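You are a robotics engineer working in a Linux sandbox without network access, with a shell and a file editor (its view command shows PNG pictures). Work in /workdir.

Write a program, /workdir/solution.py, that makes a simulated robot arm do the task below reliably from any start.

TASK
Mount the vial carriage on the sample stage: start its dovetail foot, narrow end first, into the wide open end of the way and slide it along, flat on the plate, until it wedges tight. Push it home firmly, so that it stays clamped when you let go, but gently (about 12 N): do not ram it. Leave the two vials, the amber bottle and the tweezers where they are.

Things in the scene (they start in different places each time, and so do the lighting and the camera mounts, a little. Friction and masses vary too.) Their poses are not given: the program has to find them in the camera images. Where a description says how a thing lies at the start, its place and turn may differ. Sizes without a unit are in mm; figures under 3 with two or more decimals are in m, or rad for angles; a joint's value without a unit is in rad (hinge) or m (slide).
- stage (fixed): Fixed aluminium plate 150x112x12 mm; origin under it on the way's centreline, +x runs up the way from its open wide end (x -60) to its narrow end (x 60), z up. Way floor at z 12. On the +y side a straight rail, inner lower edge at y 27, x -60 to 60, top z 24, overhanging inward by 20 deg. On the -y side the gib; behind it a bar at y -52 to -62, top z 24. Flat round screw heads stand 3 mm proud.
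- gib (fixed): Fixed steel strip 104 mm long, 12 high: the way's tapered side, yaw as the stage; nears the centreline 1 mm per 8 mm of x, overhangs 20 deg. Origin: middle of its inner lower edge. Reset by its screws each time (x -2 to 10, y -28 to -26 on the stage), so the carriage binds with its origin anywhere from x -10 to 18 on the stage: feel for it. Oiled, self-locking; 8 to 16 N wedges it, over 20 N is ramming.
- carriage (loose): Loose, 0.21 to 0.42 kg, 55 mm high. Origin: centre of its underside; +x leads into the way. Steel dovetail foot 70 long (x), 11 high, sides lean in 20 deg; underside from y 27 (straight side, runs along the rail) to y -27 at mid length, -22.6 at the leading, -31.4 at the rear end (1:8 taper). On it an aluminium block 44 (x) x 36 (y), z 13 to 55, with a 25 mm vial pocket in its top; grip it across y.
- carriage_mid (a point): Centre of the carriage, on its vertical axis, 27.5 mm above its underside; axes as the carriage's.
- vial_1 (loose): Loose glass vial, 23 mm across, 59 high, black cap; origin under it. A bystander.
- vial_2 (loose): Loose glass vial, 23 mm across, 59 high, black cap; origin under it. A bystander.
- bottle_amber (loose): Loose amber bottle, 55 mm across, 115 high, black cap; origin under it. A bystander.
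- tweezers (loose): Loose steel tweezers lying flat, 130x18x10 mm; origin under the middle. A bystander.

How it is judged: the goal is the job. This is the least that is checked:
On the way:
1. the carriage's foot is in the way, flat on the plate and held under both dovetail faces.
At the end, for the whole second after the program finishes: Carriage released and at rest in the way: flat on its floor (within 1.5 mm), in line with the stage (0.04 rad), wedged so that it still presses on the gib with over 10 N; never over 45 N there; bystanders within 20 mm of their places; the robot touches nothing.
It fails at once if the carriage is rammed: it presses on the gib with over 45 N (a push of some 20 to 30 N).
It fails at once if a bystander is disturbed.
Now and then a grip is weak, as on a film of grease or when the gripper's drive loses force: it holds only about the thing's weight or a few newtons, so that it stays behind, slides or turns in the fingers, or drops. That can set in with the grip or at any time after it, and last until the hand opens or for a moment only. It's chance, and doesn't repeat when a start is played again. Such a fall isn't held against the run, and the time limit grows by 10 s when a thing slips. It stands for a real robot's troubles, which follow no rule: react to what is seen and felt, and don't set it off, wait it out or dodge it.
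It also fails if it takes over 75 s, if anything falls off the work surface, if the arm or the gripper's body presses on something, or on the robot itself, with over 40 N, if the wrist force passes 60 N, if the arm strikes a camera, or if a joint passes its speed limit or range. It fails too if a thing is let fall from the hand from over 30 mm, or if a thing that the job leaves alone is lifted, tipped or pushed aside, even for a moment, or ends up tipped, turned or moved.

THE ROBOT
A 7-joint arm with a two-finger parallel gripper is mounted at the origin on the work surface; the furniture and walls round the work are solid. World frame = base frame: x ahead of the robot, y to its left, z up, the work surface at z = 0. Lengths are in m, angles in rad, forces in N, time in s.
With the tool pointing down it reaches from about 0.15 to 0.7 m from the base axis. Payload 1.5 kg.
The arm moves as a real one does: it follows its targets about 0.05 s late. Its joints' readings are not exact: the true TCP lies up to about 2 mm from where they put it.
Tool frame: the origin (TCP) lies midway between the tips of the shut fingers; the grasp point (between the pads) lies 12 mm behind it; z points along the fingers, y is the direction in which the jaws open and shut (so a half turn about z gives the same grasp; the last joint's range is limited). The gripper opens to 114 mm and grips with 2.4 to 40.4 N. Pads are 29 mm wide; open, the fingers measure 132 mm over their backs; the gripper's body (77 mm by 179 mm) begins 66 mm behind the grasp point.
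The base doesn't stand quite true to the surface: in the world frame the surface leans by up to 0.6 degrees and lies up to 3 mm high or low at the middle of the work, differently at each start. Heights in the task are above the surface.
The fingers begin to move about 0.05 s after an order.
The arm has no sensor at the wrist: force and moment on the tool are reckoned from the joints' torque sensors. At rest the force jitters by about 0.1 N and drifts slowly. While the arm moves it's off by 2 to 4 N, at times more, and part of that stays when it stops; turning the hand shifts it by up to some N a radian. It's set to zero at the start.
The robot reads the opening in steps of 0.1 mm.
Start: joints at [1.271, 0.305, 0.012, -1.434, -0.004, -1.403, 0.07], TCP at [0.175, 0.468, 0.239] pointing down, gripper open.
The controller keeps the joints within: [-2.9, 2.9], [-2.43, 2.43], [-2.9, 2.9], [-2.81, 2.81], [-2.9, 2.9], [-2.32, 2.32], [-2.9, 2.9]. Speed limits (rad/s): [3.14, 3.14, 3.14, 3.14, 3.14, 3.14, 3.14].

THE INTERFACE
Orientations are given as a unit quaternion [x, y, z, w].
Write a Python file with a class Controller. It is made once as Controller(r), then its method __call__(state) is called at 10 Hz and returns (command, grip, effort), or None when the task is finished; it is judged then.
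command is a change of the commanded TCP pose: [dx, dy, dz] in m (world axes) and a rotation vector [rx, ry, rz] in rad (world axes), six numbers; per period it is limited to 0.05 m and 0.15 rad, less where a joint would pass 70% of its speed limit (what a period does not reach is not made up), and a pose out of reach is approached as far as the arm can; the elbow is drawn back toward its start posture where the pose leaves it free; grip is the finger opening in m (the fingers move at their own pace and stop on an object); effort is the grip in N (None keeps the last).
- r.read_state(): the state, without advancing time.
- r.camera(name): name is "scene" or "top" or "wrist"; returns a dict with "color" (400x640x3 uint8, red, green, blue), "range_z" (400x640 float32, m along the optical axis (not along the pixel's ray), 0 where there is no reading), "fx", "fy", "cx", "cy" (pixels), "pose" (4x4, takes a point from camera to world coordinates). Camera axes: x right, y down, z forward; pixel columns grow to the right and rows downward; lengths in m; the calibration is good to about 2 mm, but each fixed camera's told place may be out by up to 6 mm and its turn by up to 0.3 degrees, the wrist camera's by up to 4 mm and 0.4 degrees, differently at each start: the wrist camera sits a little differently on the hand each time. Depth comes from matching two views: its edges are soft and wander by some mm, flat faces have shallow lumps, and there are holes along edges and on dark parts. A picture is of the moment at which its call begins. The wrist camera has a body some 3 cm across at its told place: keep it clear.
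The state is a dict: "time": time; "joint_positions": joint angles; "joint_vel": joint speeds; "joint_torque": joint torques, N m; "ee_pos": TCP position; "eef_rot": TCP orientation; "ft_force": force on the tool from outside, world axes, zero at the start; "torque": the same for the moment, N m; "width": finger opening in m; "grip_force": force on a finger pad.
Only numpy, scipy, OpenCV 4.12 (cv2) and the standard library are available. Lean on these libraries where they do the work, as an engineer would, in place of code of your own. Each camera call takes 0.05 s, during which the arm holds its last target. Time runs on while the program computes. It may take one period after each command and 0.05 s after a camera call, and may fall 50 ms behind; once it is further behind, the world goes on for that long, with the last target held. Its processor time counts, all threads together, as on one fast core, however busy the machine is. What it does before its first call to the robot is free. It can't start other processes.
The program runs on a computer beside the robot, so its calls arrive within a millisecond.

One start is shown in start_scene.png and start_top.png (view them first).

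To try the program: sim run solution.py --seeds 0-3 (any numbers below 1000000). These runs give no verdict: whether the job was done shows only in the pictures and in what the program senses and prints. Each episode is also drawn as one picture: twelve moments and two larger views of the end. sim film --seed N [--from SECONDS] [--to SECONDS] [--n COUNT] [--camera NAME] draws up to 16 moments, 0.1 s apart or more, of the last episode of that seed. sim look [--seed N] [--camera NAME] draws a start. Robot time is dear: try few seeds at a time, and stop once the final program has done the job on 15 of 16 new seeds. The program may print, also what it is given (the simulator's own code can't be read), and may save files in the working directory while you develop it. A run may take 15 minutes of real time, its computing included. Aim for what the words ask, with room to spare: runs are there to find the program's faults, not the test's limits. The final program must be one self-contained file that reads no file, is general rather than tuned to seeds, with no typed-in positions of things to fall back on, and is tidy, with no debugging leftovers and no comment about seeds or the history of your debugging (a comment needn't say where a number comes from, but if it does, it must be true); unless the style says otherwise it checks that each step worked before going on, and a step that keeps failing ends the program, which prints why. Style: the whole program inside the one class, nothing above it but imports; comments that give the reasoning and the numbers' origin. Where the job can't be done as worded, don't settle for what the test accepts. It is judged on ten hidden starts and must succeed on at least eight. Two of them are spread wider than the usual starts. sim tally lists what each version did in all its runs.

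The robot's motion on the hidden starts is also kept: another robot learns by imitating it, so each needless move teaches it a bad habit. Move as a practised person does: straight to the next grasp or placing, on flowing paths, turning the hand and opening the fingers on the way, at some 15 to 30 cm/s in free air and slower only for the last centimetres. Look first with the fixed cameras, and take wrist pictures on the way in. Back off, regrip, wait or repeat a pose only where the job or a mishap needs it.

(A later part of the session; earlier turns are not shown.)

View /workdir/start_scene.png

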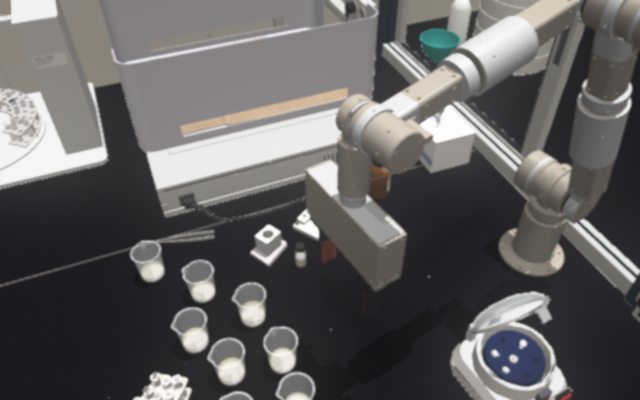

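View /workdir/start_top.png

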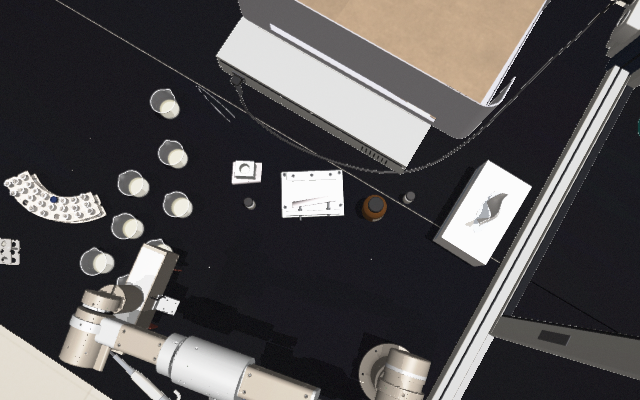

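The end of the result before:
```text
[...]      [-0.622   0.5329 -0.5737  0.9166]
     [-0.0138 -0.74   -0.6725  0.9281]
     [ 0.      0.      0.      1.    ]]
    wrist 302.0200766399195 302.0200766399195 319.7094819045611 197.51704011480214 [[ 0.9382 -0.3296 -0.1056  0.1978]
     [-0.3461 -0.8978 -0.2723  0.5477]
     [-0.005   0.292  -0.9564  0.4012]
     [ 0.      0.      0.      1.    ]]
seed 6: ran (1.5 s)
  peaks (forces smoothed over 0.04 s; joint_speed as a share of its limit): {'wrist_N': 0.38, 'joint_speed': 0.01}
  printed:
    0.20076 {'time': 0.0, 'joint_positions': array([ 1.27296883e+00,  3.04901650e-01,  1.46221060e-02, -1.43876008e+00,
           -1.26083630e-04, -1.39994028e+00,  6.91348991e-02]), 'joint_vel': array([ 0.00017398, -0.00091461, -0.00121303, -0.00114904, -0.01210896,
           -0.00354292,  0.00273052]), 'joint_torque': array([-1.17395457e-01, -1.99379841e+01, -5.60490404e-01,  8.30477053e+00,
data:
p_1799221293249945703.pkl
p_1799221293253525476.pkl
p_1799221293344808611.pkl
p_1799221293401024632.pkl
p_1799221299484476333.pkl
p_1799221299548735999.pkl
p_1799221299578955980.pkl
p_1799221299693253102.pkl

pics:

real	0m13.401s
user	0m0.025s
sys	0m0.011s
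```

```bash
cd /workdir; cat > v.py <<'E'
import pickle,glob,numpy as np,cv2
fs=sorted(glob.glob('data/p_*.pkl'))
D=[pickle.load(open(f,'rb')) for f in fs]
for d in D: print(d['top']['pose'][0,3])
ims=[d['top']['color'][60:330,140:500,::-1] for d in D]
ims=[cv2.resize(i,None,fx=1.4,fy=1.4,interpolation=cv2.INTER_CUBIC) for i in ims]
cv2.imwrite('a.png',np.vstack([np.hstack(ims[:4]),np.hstack(ims[4:8])]))
def pts(c):
    v,u=np.mgrid[:400,:640]; z=c['range_z']
    p=np.stack([(u-c['cx'])/c['fx']*z,(v-c['cy'])/c['fy']*z,z],-1)
    return p@c['pose'][:3,:3].T+c['pose'][:3,3]
d=D[0]
rows=[]
for n in('top','scene','wrist'):
    P=pts(d[n]); h=cv2.applyColorMap(np.clip((P[...,2]+.01)/.09*255,0,255).astype('u1'),cv2.COLORMAP_TURBO); h[d[n]['range_z']==0]=0
    rows.append(np.hstack([d[n]['color'][...,::-1],h]))
cv2.imwrite('b.png',np.vstack(rows))
E
python3 v.py
```

View /workdir/a.png

View /workdir/b.png

```text
0.1946881565250883
0.19051198352931484
0.20709684470396603
0.217710242265088
0.1835040341877569
0.20076498249922387
0.21666950900022816
0.20171403588656048
```

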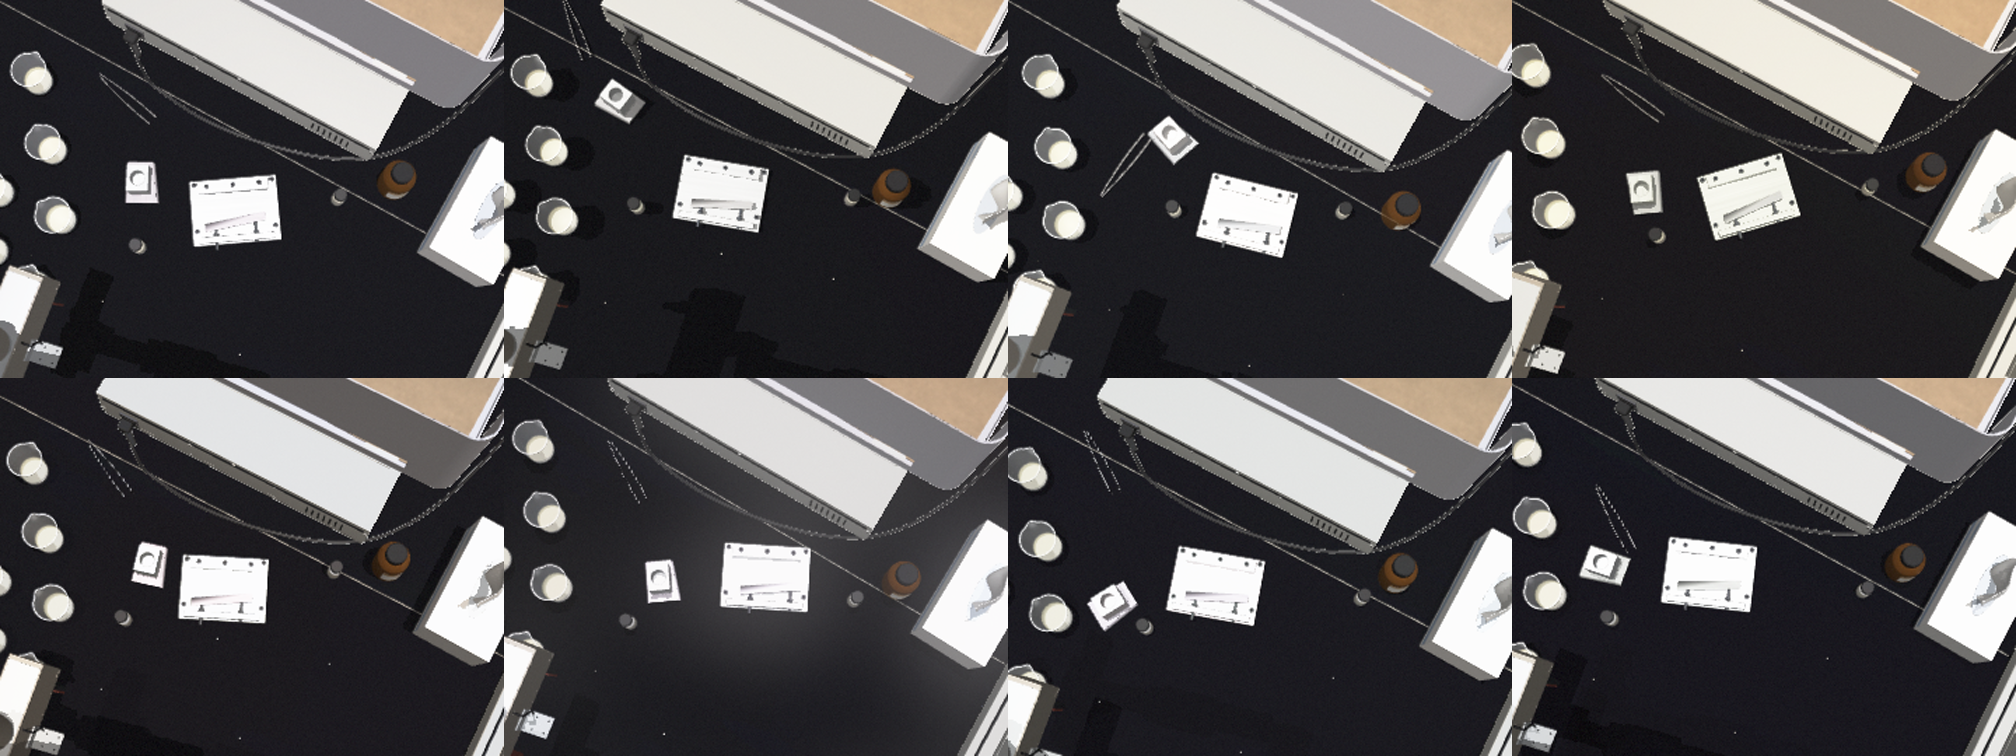

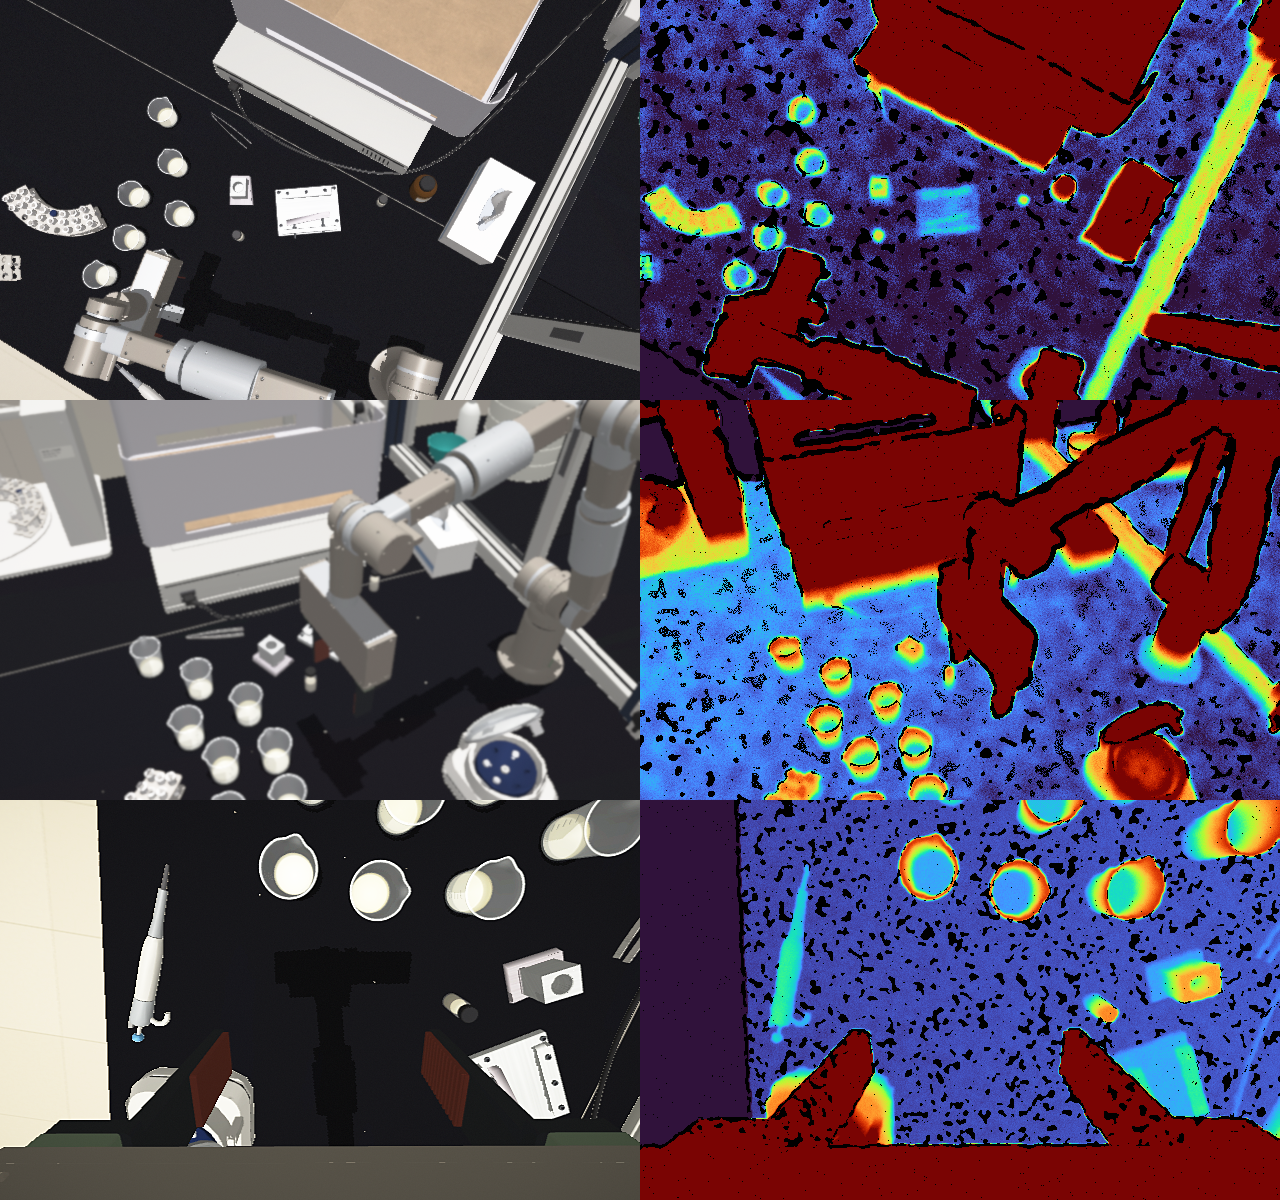

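```bash
cd /workdir; cat > lib.py <<'E'
import pickle,glob,numpy as np,cv2
def pts(c):
    v,u=np.mgrid[:400,:640]; z=c['range_z']
    p=np.stack([(u-c['cx'])/c['fx']*z,(v-c['cy'])/c['fy']*z,z],-1)
    return p@c['pose'][:3,:3].T+c['pose'][:3,3]
def load(p='data/p_*.pkl'): return [pickle.load(open(f,'rb')) for f in sorted(glob.glob(p))]
E
cat > v.py <<'E'
from lib import *
D=load()
H=np.zeros((400,500))
for d in D[:1]:
  for n in('top','scene'):
    P=pts(d[n])[d[n]['range_z']>0]
    i=((0.8-P[:,0])/.002).astype(int); j=((0.7-P[:,1])/.002).astype(int)
    m=(i>=0)&(i<400)&(j>=0)&(j<500)
    np.maximum.at(H,(i[m],j[m]),P[m,2])
h=cv2.applyColorMap(np.clip(H/.4*255,0,255).astype('u1'),cv2.COLORMAP_TURBO)
h=cv2.resize(h,None,fx=2,fy=2,interpolation=0)
for x in np.arange(0,.8,.1): cv2.line(h,(0,int((.8-x)*1000)),(1000,int((.8-x)*1000)),(255,255,255),1); cv2.putText(h,"x%.1f"%x,(0,int((.8-x)*1000)),0,.5,(255,255,255))
for y in np.arange(-.2,.7,.1): cv2.line(h,(int((.7-y)*1000),0),(int((.7-y)*1000),800),(255,255,255),1); cv2.putText(h,"y%.1f"%y,(int((.7-y)*1000),15),0,.5,(255,255,255))
cv2.imwrite('a.png',h)
P=pts(D[0]['top'])
for uv in[(300,90),(400,60),(485,240),(425,185),(162,112),(160,270),(170,313),(300,165),(240,110)]: print(uv,P[uv[1],uv[0]].round(3))
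ims=[cv2.resize(d['wrist']['color'][60:340,400:640,::-1],None,fx=2,fy=2) for d in D]
cv2.imwrite('b.png',np.vstack([np.hstack(ims[:4]),np.hstack(ims[4:8])]))
E
python3 v.py
```

View /workdir/a.png

View /workdir/b.png

```text
(300, 90) [0.66  0.212 0.091]
(400, 60) [0.63  0.011 0.328]
(485, 240) [ 0.303 -0.198  0.089]
(425, 185) [ 0.427 -0.068  0.103]
(162, 112) [0.638 0.558 0.009]
(160, 270) [0.232 0.432 0.42 ]
(170, 313) [0.161 0.435 0.337]
(300, 165) [ 0.5    0.217 -0.   ]
(240, 110) [ 0.645  0.367 -0.005]
```

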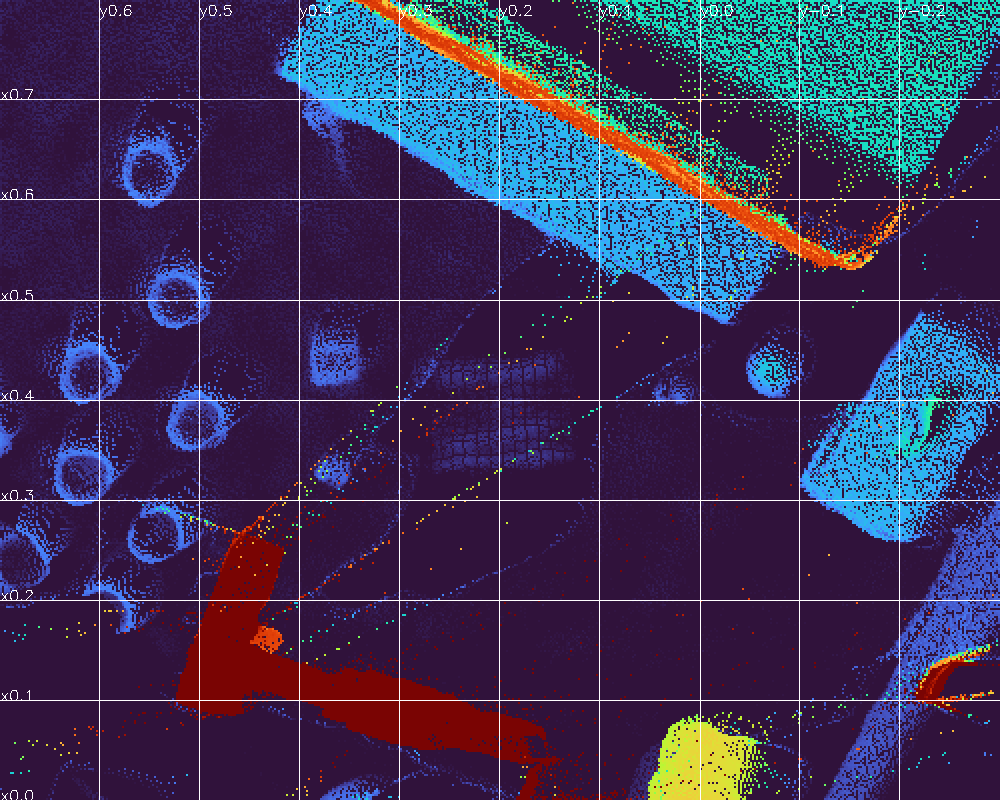

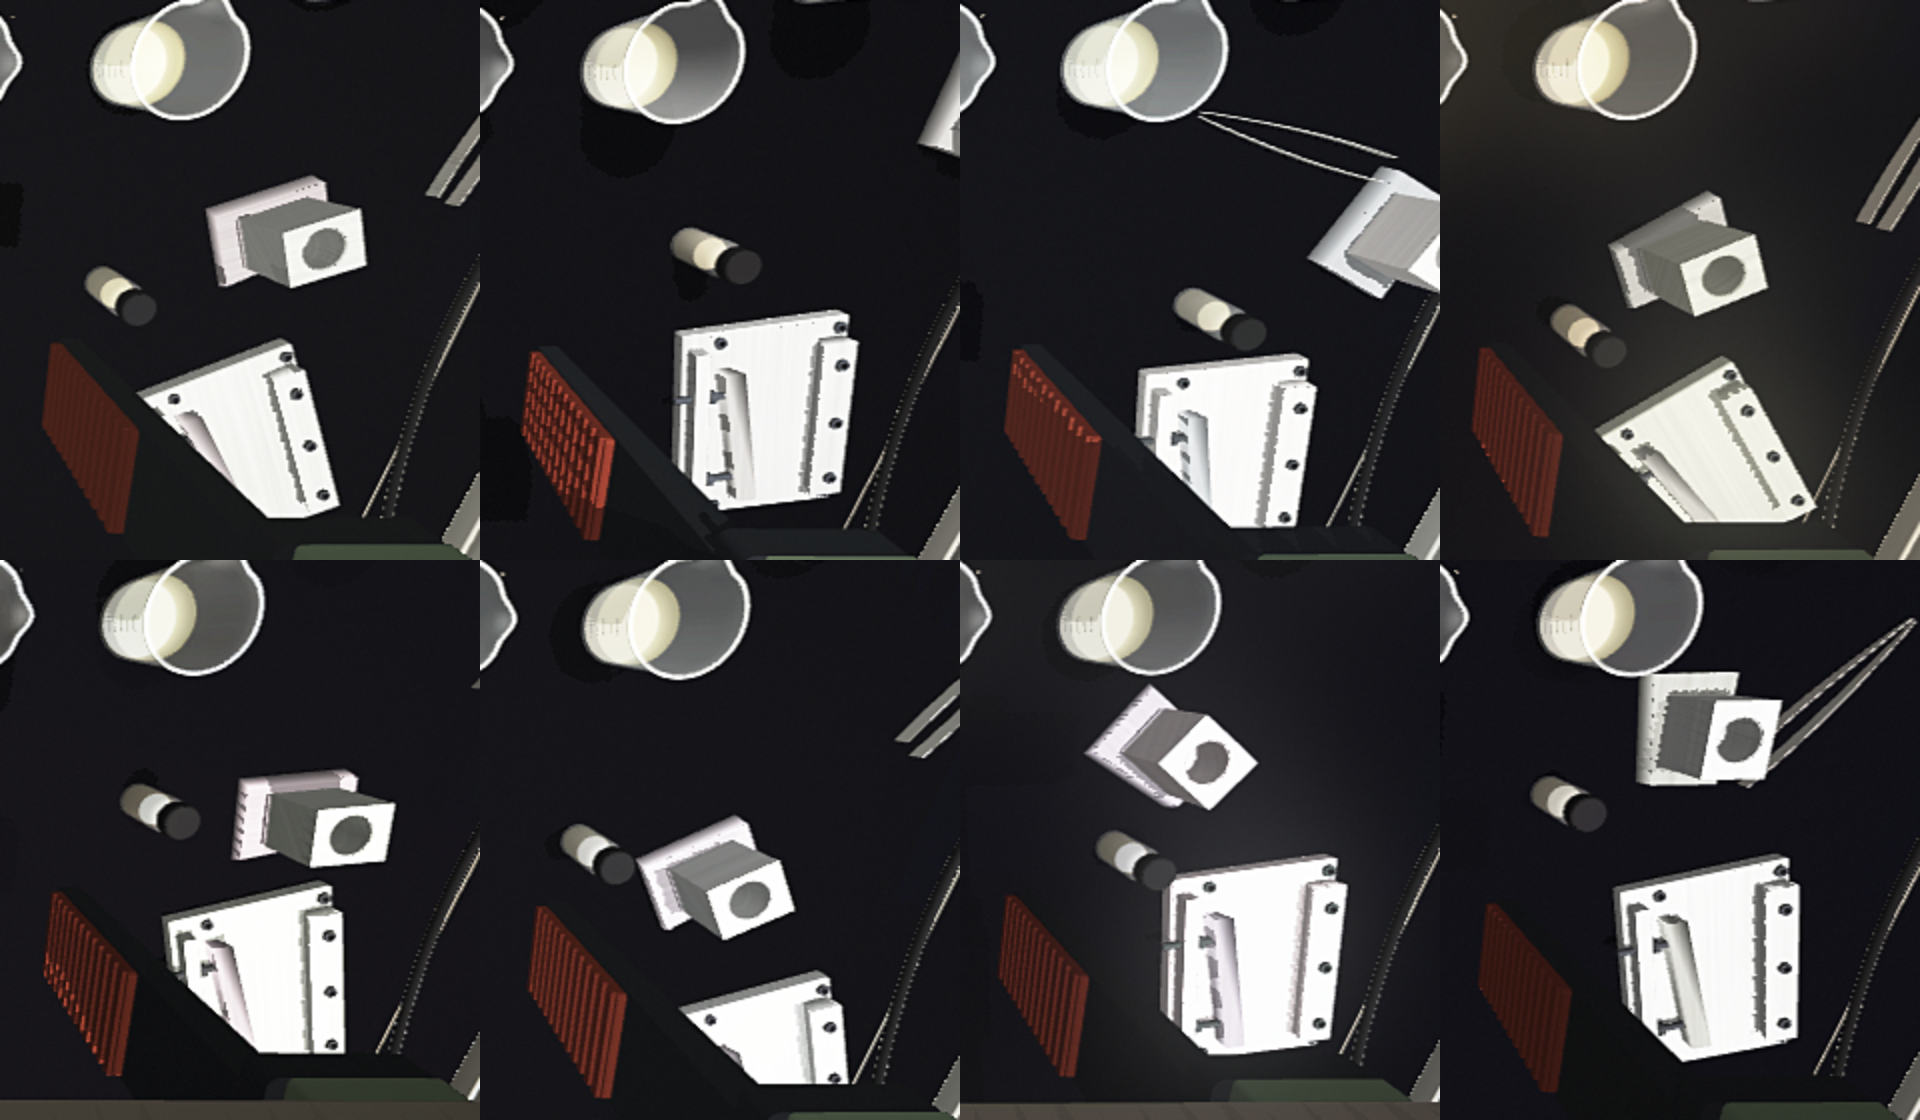

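```bash
cd /workdir; cat > probe2.py <<'E'
import numpy as np, pickle, time
from scipy.spatial.transform import Rotation as R
class Controller:
    def __init__(s,r):
        s.r=r; s.g=s.run(); s.log=[]; s.pics=[]
    def __call__(s,st):
        s.st=st; s.log.append((st,getattr(s,'p',None)))
        return next(s.g,None)
    def go(s,p,yaw,n,w):
        q=R.from_euler('z',yaw)*R.from_euler('x',np.pi); p0=s.p.copy(); rv=(q*s.q.inv()).as_rotvec(); l=0
        for i in range(1,n+1):
            t=i/n; f=t*t*(3-2*t); d=(np.array(p)-p0)*(f-l); s.p=s.p+d
            yield np.r_[d,rv*(f-l)],w,20
            l=f
        s.q=q
        for i in range(4): yield np.zeros(6),w,20
        s.pics.append((s.st,s.r.camera('wrist'),s.r.camera('scene')))
    def run(s):
        s.p=s.st['ee_pos'].copy(); s.q=R.from_quat(s.st['eef_rot'])
        s.pics.append((s.st,s.r.camera('wrist'),s.r.camera('top')))
        yield from s.go([.39,.17,.13],np.pi/2,18,.114)
        yield from s.go([.39,.15,.075],np.pi/2,8,.114)
        yield from s.go([.39,.17,.09],0,16,.114)
        yield from s.go([.48,.31,.10],np.pi/2,16,.06)
        yield from s.go([.40,.26,.10],np.pi/2,8,.036)
        for i in range(25):
            d=np.array([0,-.001 if i<15 else 0,0]); s.p=s.p+d
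            yield np.r_[d,0,0,0],.036,20
        pickle.dump((s.log,s.pics),open("data/c_%d.pkl"%time.time_ns(),"wb"))
E
sim run probe2.py --seeds 0; ls pics; cat > v.py <<'E'
from lib import *
log,pics=load('data/c_*.pkl')[0]
ims=[p[1]['color'][...,::-1] for p in pics]
cv2.imwrite('a.png',np.vstack([np.hstack(ims[:3]),np.hstack(ims[3:6])]))
ims=[cv2.resize(p[2]['color'][100:330,150:450,::-1],None,fx=2,fy=2) for p in pics]
cv2.imwrite('b.png',np.vstack([np.hstack(ims[:3]),np.hstack(ims[3:6])]))
np.set_printoptions(precision=2,suppress=True,linewidth=200)
for st,p in log[1:]: print("%.2f"%st['time'],(st['ee_pos']-p)*1e3,st['ft_force'],st['torque'],st['width'])
E
python3 v.py
```

View /workdir/a.png

View /workdir/b.png

```text
seed 0: ran (13.0 s)
  peaks (forces smoothed over 0.04 s; joint_speed as a share of its limit): {'wrist_N': 1.27, 'joint_speed': 0.47}
seed 0 drawn, picture: /workdir/pics/film_9_0.png
1 run
film_9_0.png
0.20 [-1.61  2.31  1.31] [-2.07  0.42 -0.94] [0.01 0.26 0.04] 0.114036
0.30 [-2.83  5.14  2.78] [-2.75 -0.84  0.7 ] [-0.14  0.45  0.1 ] 0.114036
0.40 [-2.43  6.61  3.79] [-0.62  0.01  0.03] [-0.03  0.09  0.03] 0.114036
0.50 [-3.19  8.23  4.52] [-0.48 -0.06 -0.63] [-0.06  0.04  0.01] 0.114036
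0.60 [-3.97  9.66  5.13] [-0.88 -0.11  0.15] [-0.04  0.14  0.03] 0.114036
0.70 [-4.54 10.8   5.63] [-1.1   0.83 -0.98] [0.08 0.13 0.01] 0.114036
0.80 [-4.92 11.64  6.02] [-0.86  1.04 -0.9 ] [ 0.12  0.11 -0.01] 0.114036
0.90 [-5.25 12.02  6.27] [-0.71  1.27 -0.43] [ 0.2   0.1  -0.03] 0.114036
1.00 [-5.36 12.2   6.42] [-2.43  0.85 -0.71] [0.12 0.4  0.02] 0.114036
1.10 [-5.19 12.25  6.45] [-1.22  1.21 -0.93] [ 0.19  0.19 -0.02] 0.114036
1.20 [-4.91 11.97  7.02] [-0.74  0.96 -1.08] [ 0.11  0.12 -0.02] 0.114036
1.30 [-4.48 10.98  8.23] [-2.26  1.3  -0.13] [ 0.22  0.37 -0.01] 0.114036
1.40 [-3.77  9.17  8.25] [-1.97  2.21 -0.37] [ 0.33  0.34 -0.06] 0.114036
1.50 [-2.55  6.96  7.95] [-1.91  2.32 -0.45] [ 0.41  0.34 -0.06] 0.114036
1.60 [-1.75  5.7   7.41] [-1.28  1.66 -1.59] [ 0.26  0.17 -0.05] 0.114036
1.70 [-0.43  3.88  6.77] [-2.82 -0.13 -0.22] [-0.02  0.51  0.05] 0.114036
1.80 [0.88 1.64 5.82] [-1.46 -0.63 -0.58] [-0.11  0.25  0.05] 0.114036
1.90 [ 2.84 -1.68  4.68] [-1.27 -0.06 -0.81] [0.02 0.22 0.02] 0.114036
2.00 [ 3.63 -1.77  3.52] [-1.71  1.56 -1.78] [ 0.25  0.24 -0.06] 0.114036
2.10 [ 3.48 -0.09  3.  ] [-2.7   0.52 -1.81] [0.06 0.4  0.01] 0.114036
2.20 [3.25 1.52 2.69] [-2.19  1.35 -0.94] [ 0.22  0.35 -0.02] 0.114036
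2.30 [3.6  1.63 2.57] [-3.47  1.48 -0.6 ] [ 0.24  0.58 -0.03] 0.114036
2.50 [4.3  1.42 3.53] [-1.52  0.11 -2.19] [-0.02  0.17  0.01] 0.114036
2.60 [4.39 1.74 5.22] [-1.57  0.6  -1.18] [0.06 0.21 0.01] 0.114036
2.70 [4.42 1.54 6.2 ] [-2.18  0.21 -1.41] [0.   0.34 0.04] 0.114036
2.80 [4.09 1.53 6.56] [-1.72 -0.39 -0.61] [-0.08  0.3   0.06] 0.114036
2.90 [3.95 1.42 6.42] [-1.16  0.63 -0.27] [ 0.11  0.23 -0.01] 0.114036
3.00 [3.75 1.11 5.76] [-1.43  0.43 -1.11] [ 0.08  0.2  -0.  ] 0.114036
3.10 [3.48 0.44 4.55] [-1.83  0.37 -0.24] [0.05 0.31 0.01] 0.114036
3.20 [ 3.7  -0.5   2.77] [-2.42  0.13 -0.28] [0.05 0.41 0.01] 0.114036
3.30 [ 4.21 -1.12  1.84] [-2.26  0.65  0.46] [0.14 0.42 0.  ] 0.114036
3.40 [ 4.32 -0.96  1.64] [-2.94  0.52  0.52] [0.1  0.55 0.01] 0.114036
3.50 [ 4.05 -0.34  1.39] [-3.45  1.57  0.47] [ 0.25  0.62 -0.01] 0.114036
3.60 [3.7  0.39 1.16] [-2.86  0.61 -1.01] [0.09 0.46 0.02] 0.114036
3.80 [3.36 0.93 0.9 ] [-2.1  -0.52 -0.24] [-0.08  0.36  0.05] 0.114036
3.90 [3.31 0.25 0.48] [-1.6   0.46 -0.62] [0.07 0.29 0.02] 0.114036
4.00 [ 2.4  -0.71  0.05] [-1.86  1.66 -0.34] [ 0.27  0.31 -0.02] 0.114036
4.10 [ 1.74 -1.3   0.38] [-1.1  -0.36 -1.05] [-0.09  0.16  0.03] 0.114036
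4.20 [ 2.02 -1.31  1.05] [-0.59  0.69 -0.17] [0.11 0.11 0.  ] 0.114036
4.30 [ 2.01 -1.34  1.16] [ 0.7   0.06 -3.07] [-0.08 -0.22 -0.02] 0.114036
4.40 [ 1.98 -1.29  1.16] [ 0.13 -0.46 -1.77] [-0.17 -0.07  0.  ] 0.114036
4.50 [ 1.91 -1.15  1.13] [ 0.44 -1.47 -1.05] [-0.31 -0.09  0.03] 0.114036
4.60 [ 1.9  -1.12  1.11] [ 1.09 -0.62 -0.6 ] [-0.13 -0.18 -0.03] 0.114036
4.70 [ 1.89 -1.05  1.11] [ 1.53 -0.81  0.26] [-0.12 -0.26 -0.06] 0.114036
4.80 [ 1.88 -0.98  1.13] [ 1.56 -1.08 -1.04] [-0.23 -0.26 -0.06] 0.114036
4.90 [ 1.87 -0.87  1.17] [ 1.78 -2.09 -1.22] [-0.43 -0.29 -0.1 ] 0.114036
5.00 [ 1.86 -0.73  1.23] [ 1.48 -2.44 -1.83] [-0.52 -0.24 -0.08] 0.114036
5.10 [ 1.87 -0.57  1.32] [ 1.2  -2.51 -0.75] [-0.47 -0.2  -0.09] 0.114036
5.20 [ 1.89 -0.38  1.44] [ 2.07 -3.02 -0.84] [-0.57 -0.34 -0.13] 0.114036
5.30 [ 2.03 -0.53  1.48] [ 3.43 -2.2  -1.8 ] [-0.47 -0.55 -0.2 ] 0.114036
5.40 [ 2.48 -0.4   1.29] [ 2.59 -2.48 -1.38] [-0.5  -0.42 -0.16] 0.114036
5.50 [ 2.98 -0.16  0.81] [ 2.55 -3.16 -1.27] [-0.61 -0.4  -0.16] 0.114036
5.60 [3.41 0.05 0.52] [ 1.93 -2.63 -0.82] [-0.49 -0.32 -0.13] 0.114036
5.70 [4.13 0.31 1.08] [ 2.5  -3.87 -1.75] [-0.77 -0.41 -0.16] 0.114036
5.90 [ 3.78 -0.66  1.57] [ 1.95 -4.01 -0.57] [-0.73 -0.32 -0.15] 0.11158799999999999
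6.00 [ 1.43 -2.9   1.61] [ 2.51 -1.89 -2.3 ] [-0.41 -0.42 -0.15] 0.101796
6.10 [ 1.52 -4.1   3.26] [ 1.74 -1.71 -0.56] [-0.34 -0.28 -0.09] 0.090678
6.20 [ 1.17 -5.14  3.84] [ 3.24 -2.32 -0.95] [-0.45 -0.54 -0.16] 0.079356
6.30 [ 0.77 -5.88  4.02] [ 0.99 -1.44 -0.64] [-0.26 -0.17 -0.05] 0.068034
6.40 [ 0.42 -6.38  4.09] [ 1.34 -1.49 -0.21] [-0.27 -0.22 -0.04] 0.061098
6.50 [ 0.18 -6.69  4.16] [ 0.36 -1.95 -0.87] [-0.38 -0.07  0.03] 0.06018
6.60 [ 0.   -6.71  4.23] [ 1.17 -1.98 -0.51] [-0.35 -0.2   0.  ] 0.059976
6.70 [-0.18 -6.33  4.3 ] [ 1.39  0.28 -0.82] [ 0.02 -0.22 -0.07] 0.059976
6.80 [-0.18 -5.88  4.37] [-0.95  0.75 -1.66] [0.05 0.12 0.01] 0.059976
6.90 [ 0.21 -5.5   4.45] [-0.44 -0.73  2.09] [-0.05  0.15  0.05] 0.059976
7.00 [ 0.91 -4.67  4.52] [-1.43  0.   -1.36] [-0.07  0.22  0.05] 0.059976
7.10 [ 2.18 -3.28  4.61] [-1.92  0.93 -0.26] [0.12 0.36 0.01] 0.059976
7.20 [ 2.94 -2.11  4.75] [-1.21  1.92 -0.78] [ 0.31  0.18 -0.05] 0.059976
7.30 [ 3.76 -0.88  4.79] [-1.62 -1.84 -1.23] [-0.37  0.26  0.12] 0.059976
7.40 [4.41 0.36 4.82] [-1.77 -0.1  -0.35] [-0.07  0.29  0.05] 0.059976
7.50 [4.89 0.09 4.09] [-0.72  0.64 -0.42] [ 0.08  0.14 -0.01] 0.059976
7.60 [ 4.73 -0.2   3.31] [-0.41  1.06 -0.94] [ 0.16  0.05 -0.03] 0.059976
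7.70 [ 4.47 -0.07  2.72] [-0.73  1.42 -1.03] [ 0.23  0.1  -0.06] 0.059976
7.80 [4.19 0.23 2.35] [-0.75  1.79 -1.1 ] [ 0.28  0.09 -0.04] 0.059976
8.00 [7.51 2.36 1.63] [-0.59  1.58  0.24] [ 0.2   0.2  -0.03] 0.057528
8.10 [ 9.35  3.38 -0.18] [-1.05  1.03 -1.2 ] [ 0.14  0.16 -0.02] 0.047736
8.20 [11.56  4.54 -0.19] [-1.42  1.05  0.62] [ 0.15  0.32 -0.01] 0.03825
8.30 [12.21  5.04  0.09] [-1.55  1.2  -0.65] [ 0.18  0.28 -0.02] 0.036312
8.40 [11.94  5.2   0.4 ] [-2.29  1.66 -0.49] [ 0.28  0.38 -0.04] 0.036005999999999996
8.50 [9.77 3.91 0.72] [-1.1   2.11 -0.84] [ 0.33  0.16 -0.08] 0.036005999999999996
8.60 [7.87 2.51 0.88] [-0.71 -0.93 -1.35] [-0.17  0.08  0.05] 0.036005999999999996
8.70 [5.18 0.9  1.07] [-2.06  0.91 -0.35] [ 0.17  0.34 -0.02] 0.036005999999999996
8.80 [3.72 0.04 1.38] [-1.42  0.59 -0.88] [ 0.1   0.19 -0.03] 0.036005999999999996
8.90 [4.46 0.51 1.54] [-1.78  0.88 -0.77] [ 0.14  0.3  -0.  ] 0.036005999999999996
9.00 [4.37 0.4  1.72] [-2.26  0.04 -0.1 ] [0.01 0.4  0.04] 0.036005999999999996
9.10 [4.24 0.25 1.85] [-2.74 -0.3  -0.73] [-0.08  0.45  0.06] 0.036005999999999996
9.30 [4.19 0.88 2.06] [-1.92  0.2   0.05] [0.03 0.36 0.03] 0.036005999999999996
9.40 [4.18 0.62 2.09] [-1.8   0.69 -1.34] [ 0.09  0.28 -0.  ] 0.036005999999999996
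9.50 [4.15 0.59 2.09] [-1.08  0.64 -1.9 ] [ 0.08  0.11 -0.01] 0.036005999999999996
9.60 [4.13 0.59 2.09] [-2.36 -0.03 -0.59] [-0.02  0.4   0.04] 0.036005999999999996
9.70 [4.11 0.59 2.08] [-1.99 -0.89 -0.87] [-0.17  0.33  0.07] 0.036005999999999996
9.80 [4.09 0.6  2.07] [-1.63 -0.38 -0.23] [-0.08  0.28  0.04] 0.036005999999999996
9.90 [4.09 0.6  2.07] [-2.03 -0.06  0.89] [-0.02  0.41  0.03] 0.036005999999999996
10.00 [4.08 0.6  2.06] [-2.71 -0.87 -0.06] [-0.16  0.49  0.09] 0.036005999999999996
10.10 [4.08 0.6  2.06] [-1.82  1.6   0.92] [ 0.28  0.37 -0.04] 0.036005999999999996
10.20 [4.08 0.6  2.06] [-1.82  0.74 -0.82] [ 0.12  0.3  -0.01] 0.036005999999999996
10.30 [4.08 0.6  2.06] [-1.05  0.28 -0.31] [0.04 0.19 0.01] 0.036005999999999996
10.40 [4.08 0.6  2.06] [-1.69  1.33 -0.26] [ 0.21  0.29 -0.04] 0.036005999999999996
10.50 [4.08 0.6  2.06] [-2.03  1.88 -0.72] [ 0.32  0.34 -0.06] 0.036005999999999996
10.60 [4.08 0.6  2.06] [-1.87  1.13 -0.12] [ 0.18  0.33 -0.01] 0.036005999999999996
10.70 [4.07 0.6  2.06] [-1.24  1.13  0.21] [ 0.19  0.24 -0.02] 0.036005999999999996
10.80 [ 3.95 -0.2   2.08] [-2.17  1.09  0.28] [ 0.18  0.4  -0.01] 0.036005999999999996
10.90 [ 3.81 -0.08  2.1 ] [-2.12  1.42  0.34] [ 0.23  0.4  -0.04] 0.036005999999999996
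11.00 [3.72 0.   2.13] [-2.02  1.46 -0.72] [ 0.24  0.34 -0.03] 0.036005999999999996
11.10 [ 3.69 -0.05  2.16] [-2.33  1.01 -0.85] [ 0.15  0.38 -0.  ] 0.036005999999999996
11.20 [ 3.65 -0.1   2.19] [-2.49  1.04 -1.22] [ 0.16  0.38 -0.01] 0.036005999999999996
11.30 [ 3.6  -0.15  2.21] [-2.99  0.89 -1.27] [0.12 0.49 0.01] 0.036005999999999996
11.40 [ 3.54 -0.21  2.24] [-3.05  0.98 -1.28] [0.14 0.48 0.01] 0.036005999999999996
11.50 [ 3.49 -0.26  2.26] [-2.97  1.01 -1.59] [0.12 0.45 0.  ] 0.036005999999999996
11.60 [ 3.42 -0.31  2.28] [-2.83  1.22 -1.27] [ 0.19  0.44 -0.01] 0.036005999999999996
11.70 [ 3.37 -0.35  2.31] [-2.57  1.16 -1.31] [ 0.19  0.4  -0.01] 0.036005999999999996
```

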